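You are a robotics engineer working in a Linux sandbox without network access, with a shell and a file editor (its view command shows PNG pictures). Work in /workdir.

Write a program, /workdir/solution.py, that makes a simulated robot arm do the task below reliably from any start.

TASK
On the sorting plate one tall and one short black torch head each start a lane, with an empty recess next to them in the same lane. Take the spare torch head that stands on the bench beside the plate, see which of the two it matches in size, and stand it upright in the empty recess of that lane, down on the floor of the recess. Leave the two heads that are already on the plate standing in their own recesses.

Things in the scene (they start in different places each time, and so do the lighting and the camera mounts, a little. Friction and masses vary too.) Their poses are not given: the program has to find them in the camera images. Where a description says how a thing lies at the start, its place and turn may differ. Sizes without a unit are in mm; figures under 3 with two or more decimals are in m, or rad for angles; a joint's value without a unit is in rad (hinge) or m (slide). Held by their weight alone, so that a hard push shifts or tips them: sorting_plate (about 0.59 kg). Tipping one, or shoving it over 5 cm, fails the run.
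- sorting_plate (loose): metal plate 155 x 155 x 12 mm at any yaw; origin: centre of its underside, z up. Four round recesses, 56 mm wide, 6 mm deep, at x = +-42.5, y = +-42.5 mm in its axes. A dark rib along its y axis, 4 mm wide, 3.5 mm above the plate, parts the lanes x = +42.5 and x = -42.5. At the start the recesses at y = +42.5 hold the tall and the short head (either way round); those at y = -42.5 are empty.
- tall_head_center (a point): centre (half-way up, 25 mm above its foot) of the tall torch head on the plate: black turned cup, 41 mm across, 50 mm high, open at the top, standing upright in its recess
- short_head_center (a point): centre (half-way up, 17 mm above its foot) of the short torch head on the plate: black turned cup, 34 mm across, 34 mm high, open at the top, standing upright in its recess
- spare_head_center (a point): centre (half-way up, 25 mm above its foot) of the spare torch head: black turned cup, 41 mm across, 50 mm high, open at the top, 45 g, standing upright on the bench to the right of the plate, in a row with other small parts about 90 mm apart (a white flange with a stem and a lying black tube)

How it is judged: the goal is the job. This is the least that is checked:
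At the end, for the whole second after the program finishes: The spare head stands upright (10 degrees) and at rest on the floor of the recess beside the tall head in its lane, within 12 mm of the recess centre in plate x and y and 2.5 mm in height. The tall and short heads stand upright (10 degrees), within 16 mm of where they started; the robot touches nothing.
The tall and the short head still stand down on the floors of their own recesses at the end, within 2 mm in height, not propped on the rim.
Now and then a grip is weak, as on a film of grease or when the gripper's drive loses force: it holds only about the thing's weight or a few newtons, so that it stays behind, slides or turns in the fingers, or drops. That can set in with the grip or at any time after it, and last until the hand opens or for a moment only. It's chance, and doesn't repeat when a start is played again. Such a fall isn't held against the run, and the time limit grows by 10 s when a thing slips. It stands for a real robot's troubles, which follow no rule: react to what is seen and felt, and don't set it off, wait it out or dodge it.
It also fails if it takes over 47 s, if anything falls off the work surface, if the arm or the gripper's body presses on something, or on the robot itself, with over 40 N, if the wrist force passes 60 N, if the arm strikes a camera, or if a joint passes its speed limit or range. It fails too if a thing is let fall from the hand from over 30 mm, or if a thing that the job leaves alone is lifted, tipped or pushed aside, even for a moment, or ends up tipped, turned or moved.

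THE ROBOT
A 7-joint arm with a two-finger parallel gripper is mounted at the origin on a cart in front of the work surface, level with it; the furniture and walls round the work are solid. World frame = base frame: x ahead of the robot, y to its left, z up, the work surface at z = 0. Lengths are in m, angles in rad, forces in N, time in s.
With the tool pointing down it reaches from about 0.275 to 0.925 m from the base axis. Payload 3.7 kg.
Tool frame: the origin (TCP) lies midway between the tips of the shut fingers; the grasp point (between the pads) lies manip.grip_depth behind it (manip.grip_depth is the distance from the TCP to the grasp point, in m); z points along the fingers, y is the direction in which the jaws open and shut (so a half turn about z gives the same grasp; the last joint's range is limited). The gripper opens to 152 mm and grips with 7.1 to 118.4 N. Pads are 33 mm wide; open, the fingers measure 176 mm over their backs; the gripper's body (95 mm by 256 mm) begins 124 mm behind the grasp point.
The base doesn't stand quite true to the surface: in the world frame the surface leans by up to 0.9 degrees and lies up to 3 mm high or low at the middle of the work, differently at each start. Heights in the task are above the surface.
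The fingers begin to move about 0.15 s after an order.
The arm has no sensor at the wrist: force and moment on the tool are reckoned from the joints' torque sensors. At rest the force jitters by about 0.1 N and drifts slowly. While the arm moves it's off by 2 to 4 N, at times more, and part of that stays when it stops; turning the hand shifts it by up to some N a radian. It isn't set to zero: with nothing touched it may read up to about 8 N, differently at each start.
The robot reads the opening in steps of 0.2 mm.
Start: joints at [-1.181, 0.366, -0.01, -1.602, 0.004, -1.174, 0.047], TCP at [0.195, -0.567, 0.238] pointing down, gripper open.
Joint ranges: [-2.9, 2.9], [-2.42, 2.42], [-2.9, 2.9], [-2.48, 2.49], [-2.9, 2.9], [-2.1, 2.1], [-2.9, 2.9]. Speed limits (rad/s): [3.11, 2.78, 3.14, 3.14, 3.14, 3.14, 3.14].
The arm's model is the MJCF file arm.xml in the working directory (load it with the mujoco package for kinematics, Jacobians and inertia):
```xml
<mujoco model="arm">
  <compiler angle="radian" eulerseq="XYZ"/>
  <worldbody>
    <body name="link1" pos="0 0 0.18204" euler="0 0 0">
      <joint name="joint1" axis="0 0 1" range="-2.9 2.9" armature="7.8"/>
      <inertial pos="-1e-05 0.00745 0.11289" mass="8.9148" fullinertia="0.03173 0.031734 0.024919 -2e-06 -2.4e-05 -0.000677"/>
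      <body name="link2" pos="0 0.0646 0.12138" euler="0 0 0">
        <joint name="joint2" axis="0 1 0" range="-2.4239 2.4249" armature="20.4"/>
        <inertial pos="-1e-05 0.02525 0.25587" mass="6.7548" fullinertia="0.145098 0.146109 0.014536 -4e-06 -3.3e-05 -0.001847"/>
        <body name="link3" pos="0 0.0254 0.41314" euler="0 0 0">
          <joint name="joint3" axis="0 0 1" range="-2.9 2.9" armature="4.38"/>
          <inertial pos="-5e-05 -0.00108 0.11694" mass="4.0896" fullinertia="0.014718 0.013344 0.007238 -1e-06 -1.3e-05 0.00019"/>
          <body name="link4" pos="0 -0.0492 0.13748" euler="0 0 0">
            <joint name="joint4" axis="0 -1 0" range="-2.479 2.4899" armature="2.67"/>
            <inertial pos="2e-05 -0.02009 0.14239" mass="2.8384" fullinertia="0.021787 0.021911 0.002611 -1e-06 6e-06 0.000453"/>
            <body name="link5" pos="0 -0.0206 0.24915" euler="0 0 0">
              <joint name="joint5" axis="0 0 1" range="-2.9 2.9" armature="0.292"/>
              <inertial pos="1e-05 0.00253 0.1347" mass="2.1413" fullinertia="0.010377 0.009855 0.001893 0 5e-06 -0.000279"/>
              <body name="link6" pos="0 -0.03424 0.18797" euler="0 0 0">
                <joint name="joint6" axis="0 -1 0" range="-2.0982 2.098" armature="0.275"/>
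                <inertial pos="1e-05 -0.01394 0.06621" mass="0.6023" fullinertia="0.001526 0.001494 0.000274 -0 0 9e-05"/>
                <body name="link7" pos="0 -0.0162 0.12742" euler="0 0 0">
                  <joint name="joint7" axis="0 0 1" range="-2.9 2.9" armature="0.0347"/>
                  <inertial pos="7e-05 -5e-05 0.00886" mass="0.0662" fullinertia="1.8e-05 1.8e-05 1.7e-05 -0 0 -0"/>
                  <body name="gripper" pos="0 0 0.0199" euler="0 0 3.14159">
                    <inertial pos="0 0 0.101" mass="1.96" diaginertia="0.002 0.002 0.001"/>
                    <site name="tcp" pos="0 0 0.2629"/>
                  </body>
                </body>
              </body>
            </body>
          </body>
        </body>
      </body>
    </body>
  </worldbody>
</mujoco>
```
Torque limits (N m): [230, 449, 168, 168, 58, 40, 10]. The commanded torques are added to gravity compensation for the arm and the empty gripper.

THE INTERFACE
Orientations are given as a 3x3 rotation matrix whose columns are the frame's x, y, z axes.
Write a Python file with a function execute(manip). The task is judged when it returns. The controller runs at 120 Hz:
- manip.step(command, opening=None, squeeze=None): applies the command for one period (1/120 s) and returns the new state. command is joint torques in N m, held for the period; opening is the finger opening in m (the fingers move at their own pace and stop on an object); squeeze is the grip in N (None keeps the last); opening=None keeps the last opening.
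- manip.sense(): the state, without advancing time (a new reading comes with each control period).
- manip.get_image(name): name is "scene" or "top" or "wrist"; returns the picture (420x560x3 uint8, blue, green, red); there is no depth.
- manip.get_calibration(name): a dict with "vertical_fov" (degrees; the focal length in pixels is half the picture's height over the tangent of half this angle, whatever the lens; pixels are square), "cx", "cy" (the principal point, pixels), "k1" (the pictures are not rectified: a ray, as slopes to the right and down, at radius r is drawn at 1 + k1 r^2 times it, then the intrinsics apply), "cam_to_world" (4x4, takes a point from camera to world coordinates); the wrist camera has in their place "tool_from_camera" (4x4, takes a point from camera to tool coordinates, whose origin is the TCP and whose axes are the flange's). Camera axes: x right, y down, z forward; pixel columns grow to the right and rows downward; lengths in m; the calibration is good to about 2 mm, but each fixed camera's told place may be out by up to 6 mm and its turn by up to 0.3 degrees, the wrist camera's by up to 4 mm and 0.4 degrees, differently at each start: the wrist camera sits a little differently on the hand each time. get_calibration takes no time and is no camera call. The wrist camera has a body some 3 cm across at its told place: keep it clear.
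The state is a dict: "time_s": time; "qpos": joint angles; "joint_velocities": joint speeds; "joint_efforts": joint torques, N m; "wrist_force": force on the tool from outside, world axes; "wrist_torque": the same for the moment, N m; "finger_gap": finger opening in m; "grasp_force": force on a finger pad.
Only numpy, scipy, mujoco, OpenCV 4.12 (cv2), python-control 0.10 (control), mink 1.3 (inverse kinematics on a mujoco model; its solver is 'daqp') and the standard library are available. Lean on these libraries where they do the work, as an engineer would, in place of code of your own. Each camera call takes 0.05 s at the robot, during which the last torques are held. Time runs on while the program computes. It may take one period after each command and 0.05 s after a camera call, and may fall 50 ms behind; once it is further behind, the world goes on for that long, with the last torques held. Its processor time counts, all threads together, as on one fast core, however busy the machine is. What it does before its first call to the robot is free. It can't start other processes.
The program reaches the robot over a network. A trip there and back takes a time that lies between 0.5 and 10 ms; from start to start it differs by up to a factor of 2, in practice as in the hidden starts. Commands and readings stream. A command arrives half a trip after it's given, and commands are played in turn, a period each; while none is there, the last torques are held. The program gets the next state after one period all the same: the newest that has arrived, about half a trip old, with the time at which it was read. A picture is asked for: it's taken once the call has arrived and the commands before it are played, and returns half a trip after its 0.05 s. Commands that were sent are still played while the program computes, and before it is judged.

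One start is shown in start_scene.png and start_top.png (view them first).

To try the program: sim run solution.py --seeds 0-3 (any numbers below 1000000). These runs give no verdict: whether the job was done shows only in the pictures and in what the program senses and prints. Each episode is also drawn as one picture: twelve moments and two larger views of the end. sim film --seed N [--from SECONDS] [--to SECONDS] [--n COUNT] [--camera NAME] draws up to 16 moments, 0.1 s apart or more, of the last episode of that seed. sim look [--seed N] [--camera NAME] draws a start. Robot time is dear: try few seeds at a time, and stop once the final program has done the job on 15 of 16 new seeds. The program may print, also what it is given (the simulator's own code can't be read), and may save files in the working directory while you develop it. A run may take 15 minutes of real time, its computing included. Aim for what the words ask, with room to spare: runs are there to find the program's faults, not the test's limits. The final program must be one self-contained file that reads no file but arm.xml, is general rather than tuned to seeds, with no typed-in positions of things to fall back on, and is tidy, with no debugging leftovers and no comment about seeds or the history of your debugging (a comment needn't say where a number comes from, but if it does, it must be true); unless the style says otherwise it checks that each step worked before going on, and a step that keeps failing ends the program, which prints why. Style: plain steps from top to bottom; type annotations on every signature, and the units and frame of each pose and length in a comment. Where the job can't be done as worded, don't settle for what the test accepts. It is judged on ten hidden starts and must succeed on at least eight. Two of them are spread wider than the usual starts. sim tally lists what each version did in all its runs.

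View /workdir/start_scene.png

View /workdir/start_top.png

```bash
cd /workdir; ls -la; cat arm.xml | head -5; sim --help; sim run --help; sim look --help; sim film --help; nproc
```

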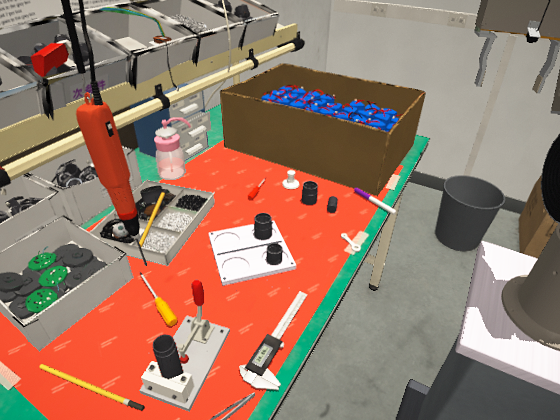

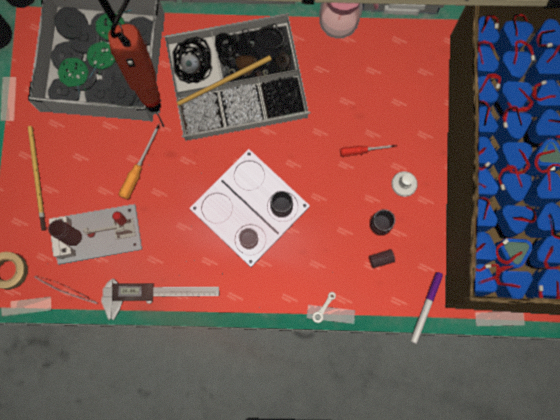

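```text
total 780
drwxr-xr-x  3 agent agent   4096 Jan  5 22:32 .
drwxr-xr-x 23 root  root    4096 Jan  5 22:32 ..
-rw-r--r--  1 agent agent   2421 Jan  1  1970 arm.xml
drwxr-xr-x  2 agent agent   4096 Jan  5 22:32 pics
-rw-r--r--  1 agent agent 370698 Jan  1  1970 start_scene.png
-rw-r--r--  1 agent agent 408876 Jan  1  1970 start_top.png
<mujoco model="arm">
  <compiler angle="radian" eulerseq="XYZ"/>
  <worldbody>
    <body name="link1" pos="0 0 0.18204" euler="0 0 0">
      <joint name="joint1" axis="0 0 1" range="-2.9 2.9" armature="7.8"/>
usage: sim [-h] {run,look,film,tally} ...

positional arguments:
  {run,look,film,tally}

options:
  -h, --help            show this help message and exit
usage: sim run [-h] [--seeds SEEDS] [--film] program

positional arguments:
  program

options:
  -h, --help     show this help message and exit
  --seeds SEEDS
  --film
usage: sim look [-h] [--seed SEED] [--camera CAMERA]

options:
  -h, --help       show this help message and exit
  --seed SEED
  --camera CAMERA
usage: sim film [-h] [--seed SEED] [--from START] [--to STOP] [--n N]
                [--camera CAMERA]

options:
  -h, --help       show this help message and exit
  --seed SEED
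  --from START
  --to STOP
  --n N
  --camera CAMERA
4
```

```bash
cd /workdir; for s in 1 2 3 4 5 6; do sim look --seed $s --camera top; done; sim look --seed 1 --camera wrist; sim look --seed 1; ls pics; sim tally
```

```text
picture: /workdir/pics/look_1.png
picture: /workdir/pics/look_2.png
picture: /workdir/pics/look_3.png
picture: /workdir/pics/look_4.png
picture: /workdir/pics/look_5.png
picture: /workdir/pics/look_6.png
picture: /workdir/pics/look_7.png
picture: /workdir/pics/look_8.png
look_1.png
look_2.png
look_3.png
look_4.png
look_5.png
look_6.png
look_7.png
look_8.png
no runs yet
```

```bash
cd /workdir; python3 -c "
import cv2,numpy as np
I=[cv2.imread(f'pics/look_{i}.png') for i in range(1,9)]
print([i.shape for i in I])
cv2.imwrite('m.png',np.vstack([np.hstack(I[:3]),np.hstack(I[3:6])]))
"
```

View /workdir/m.png

View /workdir/pics/look_7.png

View /workdir/pics/look_8.png

```text
[(420, 560, 3), (420, 560, 3), (420, 560, 3), (420, 560, 3), (420, 560, 3), (420, 560, 3), (420, 560, 3), (420, 560, 3)]
```

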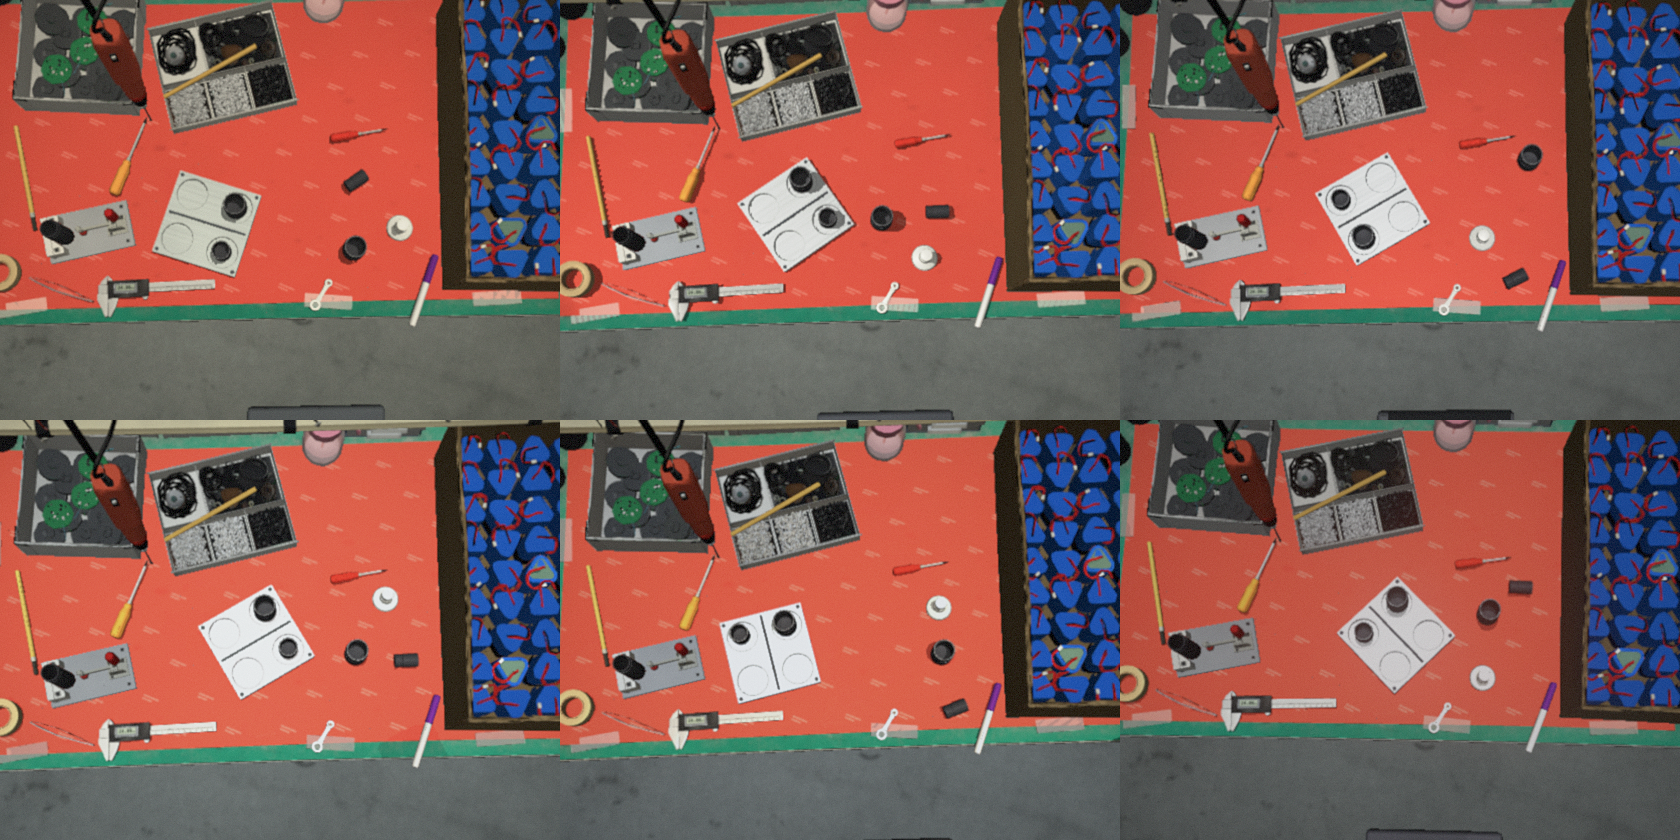

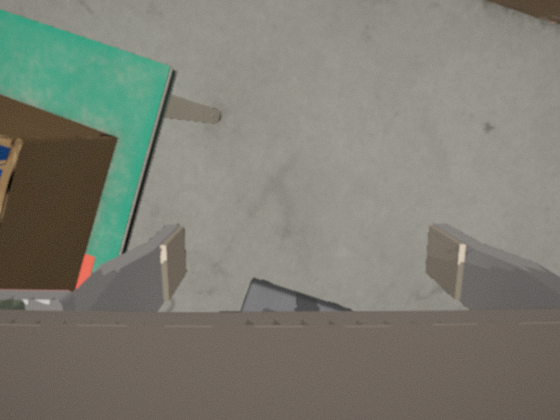

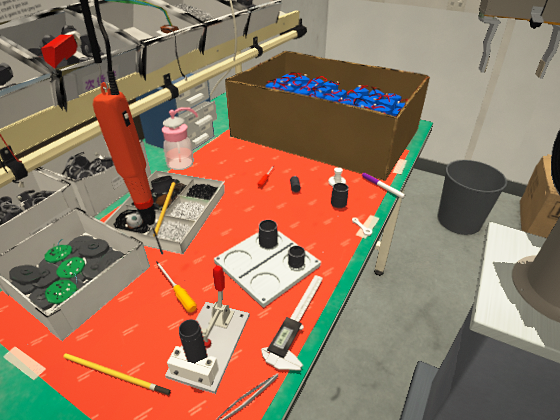

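```bash
cd /workdir; mkdir -p data; cat > probe.py <<'E'
import numpy as np, pickle, time, mujoco
def execute(manip):
    np.set_printoptions(precision=4,suppress=True)
    print(manip.grip_depth, [a for a in dir(manip) if a[0]!='_'])
    s=manip.sense(); print(s)
    d={}
    for n in ('top','scene','wrist'):
        c=manip.get_calibration(n); print(n,c)
        d[n]=(manip.get_image(n),c)
    m=mujoco.MjModel.from_xml_path('arm.xml');D=mujoco.MjData(m);D.qpos[:]=s['qpos'];mujoco.mj_forward(m,D);print(D.site_xpos,D.site_xmat.reshape(3,3))
    print(manip.sense())
    pickle.dump(d,open('data/probe_%d.pkl'%(int(d['top'][0].sum())%100000),'wb'))
E
sim run probe.py --seeds 3; ls data
```

```text
seed 3: ran (1.45 s)
  peaks (forces smoothed over 0.04 s; joint_speed as a share of its limit): {'wrist_N': 0.07, 'joint_speed': 0.0}
  printed:
    0.0115 ['IKError', 'get_calibration', 'get_image', 'grip_depth', 'sense', 'step']
    {'time_s': 0.0, 'qpos': array([-1.1812,  0.3669, -0.01  , -1.6026,  0.004 , -1.1737,  0.0468]), 'joint_velocities': array([ 0.0001,  0.0005, -0.0002, -0.0004, -0.    , -0.0005, -0.    ]), 'joint_efforts': array([ -1.8177, -48.4972,  -3.5958,  20.487 ,  -1.4098,  -0.0171,
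             0.077 ]), 'wrist_force': array([1.4556, 0.9698, 2.0415]), 'wrist_torque': array([-0.0239, -0.1064,  0.0593]), 'grasp_force': 0.0, 'finger_gap': 0.152551}
    top {'vertical_fov': 31.533086256067193, 'cx': 288.6078165870367, 'cy': 215.21721568137676, 'k1': 0.11474729535360484, 'cam_to_world': array([[-0.0122, -0.9815,  0.1912,  0.3068],
           [-0.9999,  0.0138,  0.007 ,  0.0698],
           [-0.0095, -0.1911, -0.9815,  1.3549],
           [ 0.    ,  0.    ,  0.    ,  1.    ]])}
    scene {'vertical_fov': 58.243386764453184, 'cx': 278.1190324678094, 'cy': 207.23196821102883, 'k1': -0.07582403879112719, 'cam_to_world': array([[-0.8762, -0.2976,  0.379 ,  0.2493],
           [-0.4819,  0.5366, -0.6927,  0.6638],
           [ 0.0028, -0.7896, -0.6136,  0.5681],
           [ 0.    ,  0.    ,  0.    ,  1.    ]])}
    wrist {'vertical_fov': 55.33550899710043, 'cx': 275.4086490713745, 'cy': 211.0344363438421, 'k1': -0.05110246337897602, 'tool_from_camera': array([[-0.0005, -0.9797, -0.2003,  0.0716],
           [ 1.    , -0.0004, -0.0004, -0.0203],
           [ 0.0003, -0.2003,  0.9797, -0.2425],
           [ 0.    ,  0.    ,  0.    ,  1.    ]])}
    [[ 0.1954 -0.5668  0.2378]] [[ 0.3259 -0.9454 -0.0004]
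     [-0.9454 -0.3259  0.0015]
     [-0.0015 -0.0001 -1.    ]]
    {'time_s': 0.15, 'qpos': array([-1.1812,  0.3669, -0.01  , -1.6026,  0.004 , -1.1737,  0.0468]), 'joint_velocities': array([ 0.0001, -0.0002, -0.0002,  0.    ,  0.    ,  0.0008,  0.0003]), 'joint_efforts': array([ -1.7116, -48.5913,  -3.5025,  20.6991,  -1.3881,  -0.0266,
             0.0437]), 'wrist_force': array([1.3053, 0.9771, 1.9982]), 'wrist_torque': array([-0.0243, -0.0976,  0.0555]), 'grasp_force': 0.0, 'finger_gap': 0.152551}
1 run
probe_63179.pkl
```

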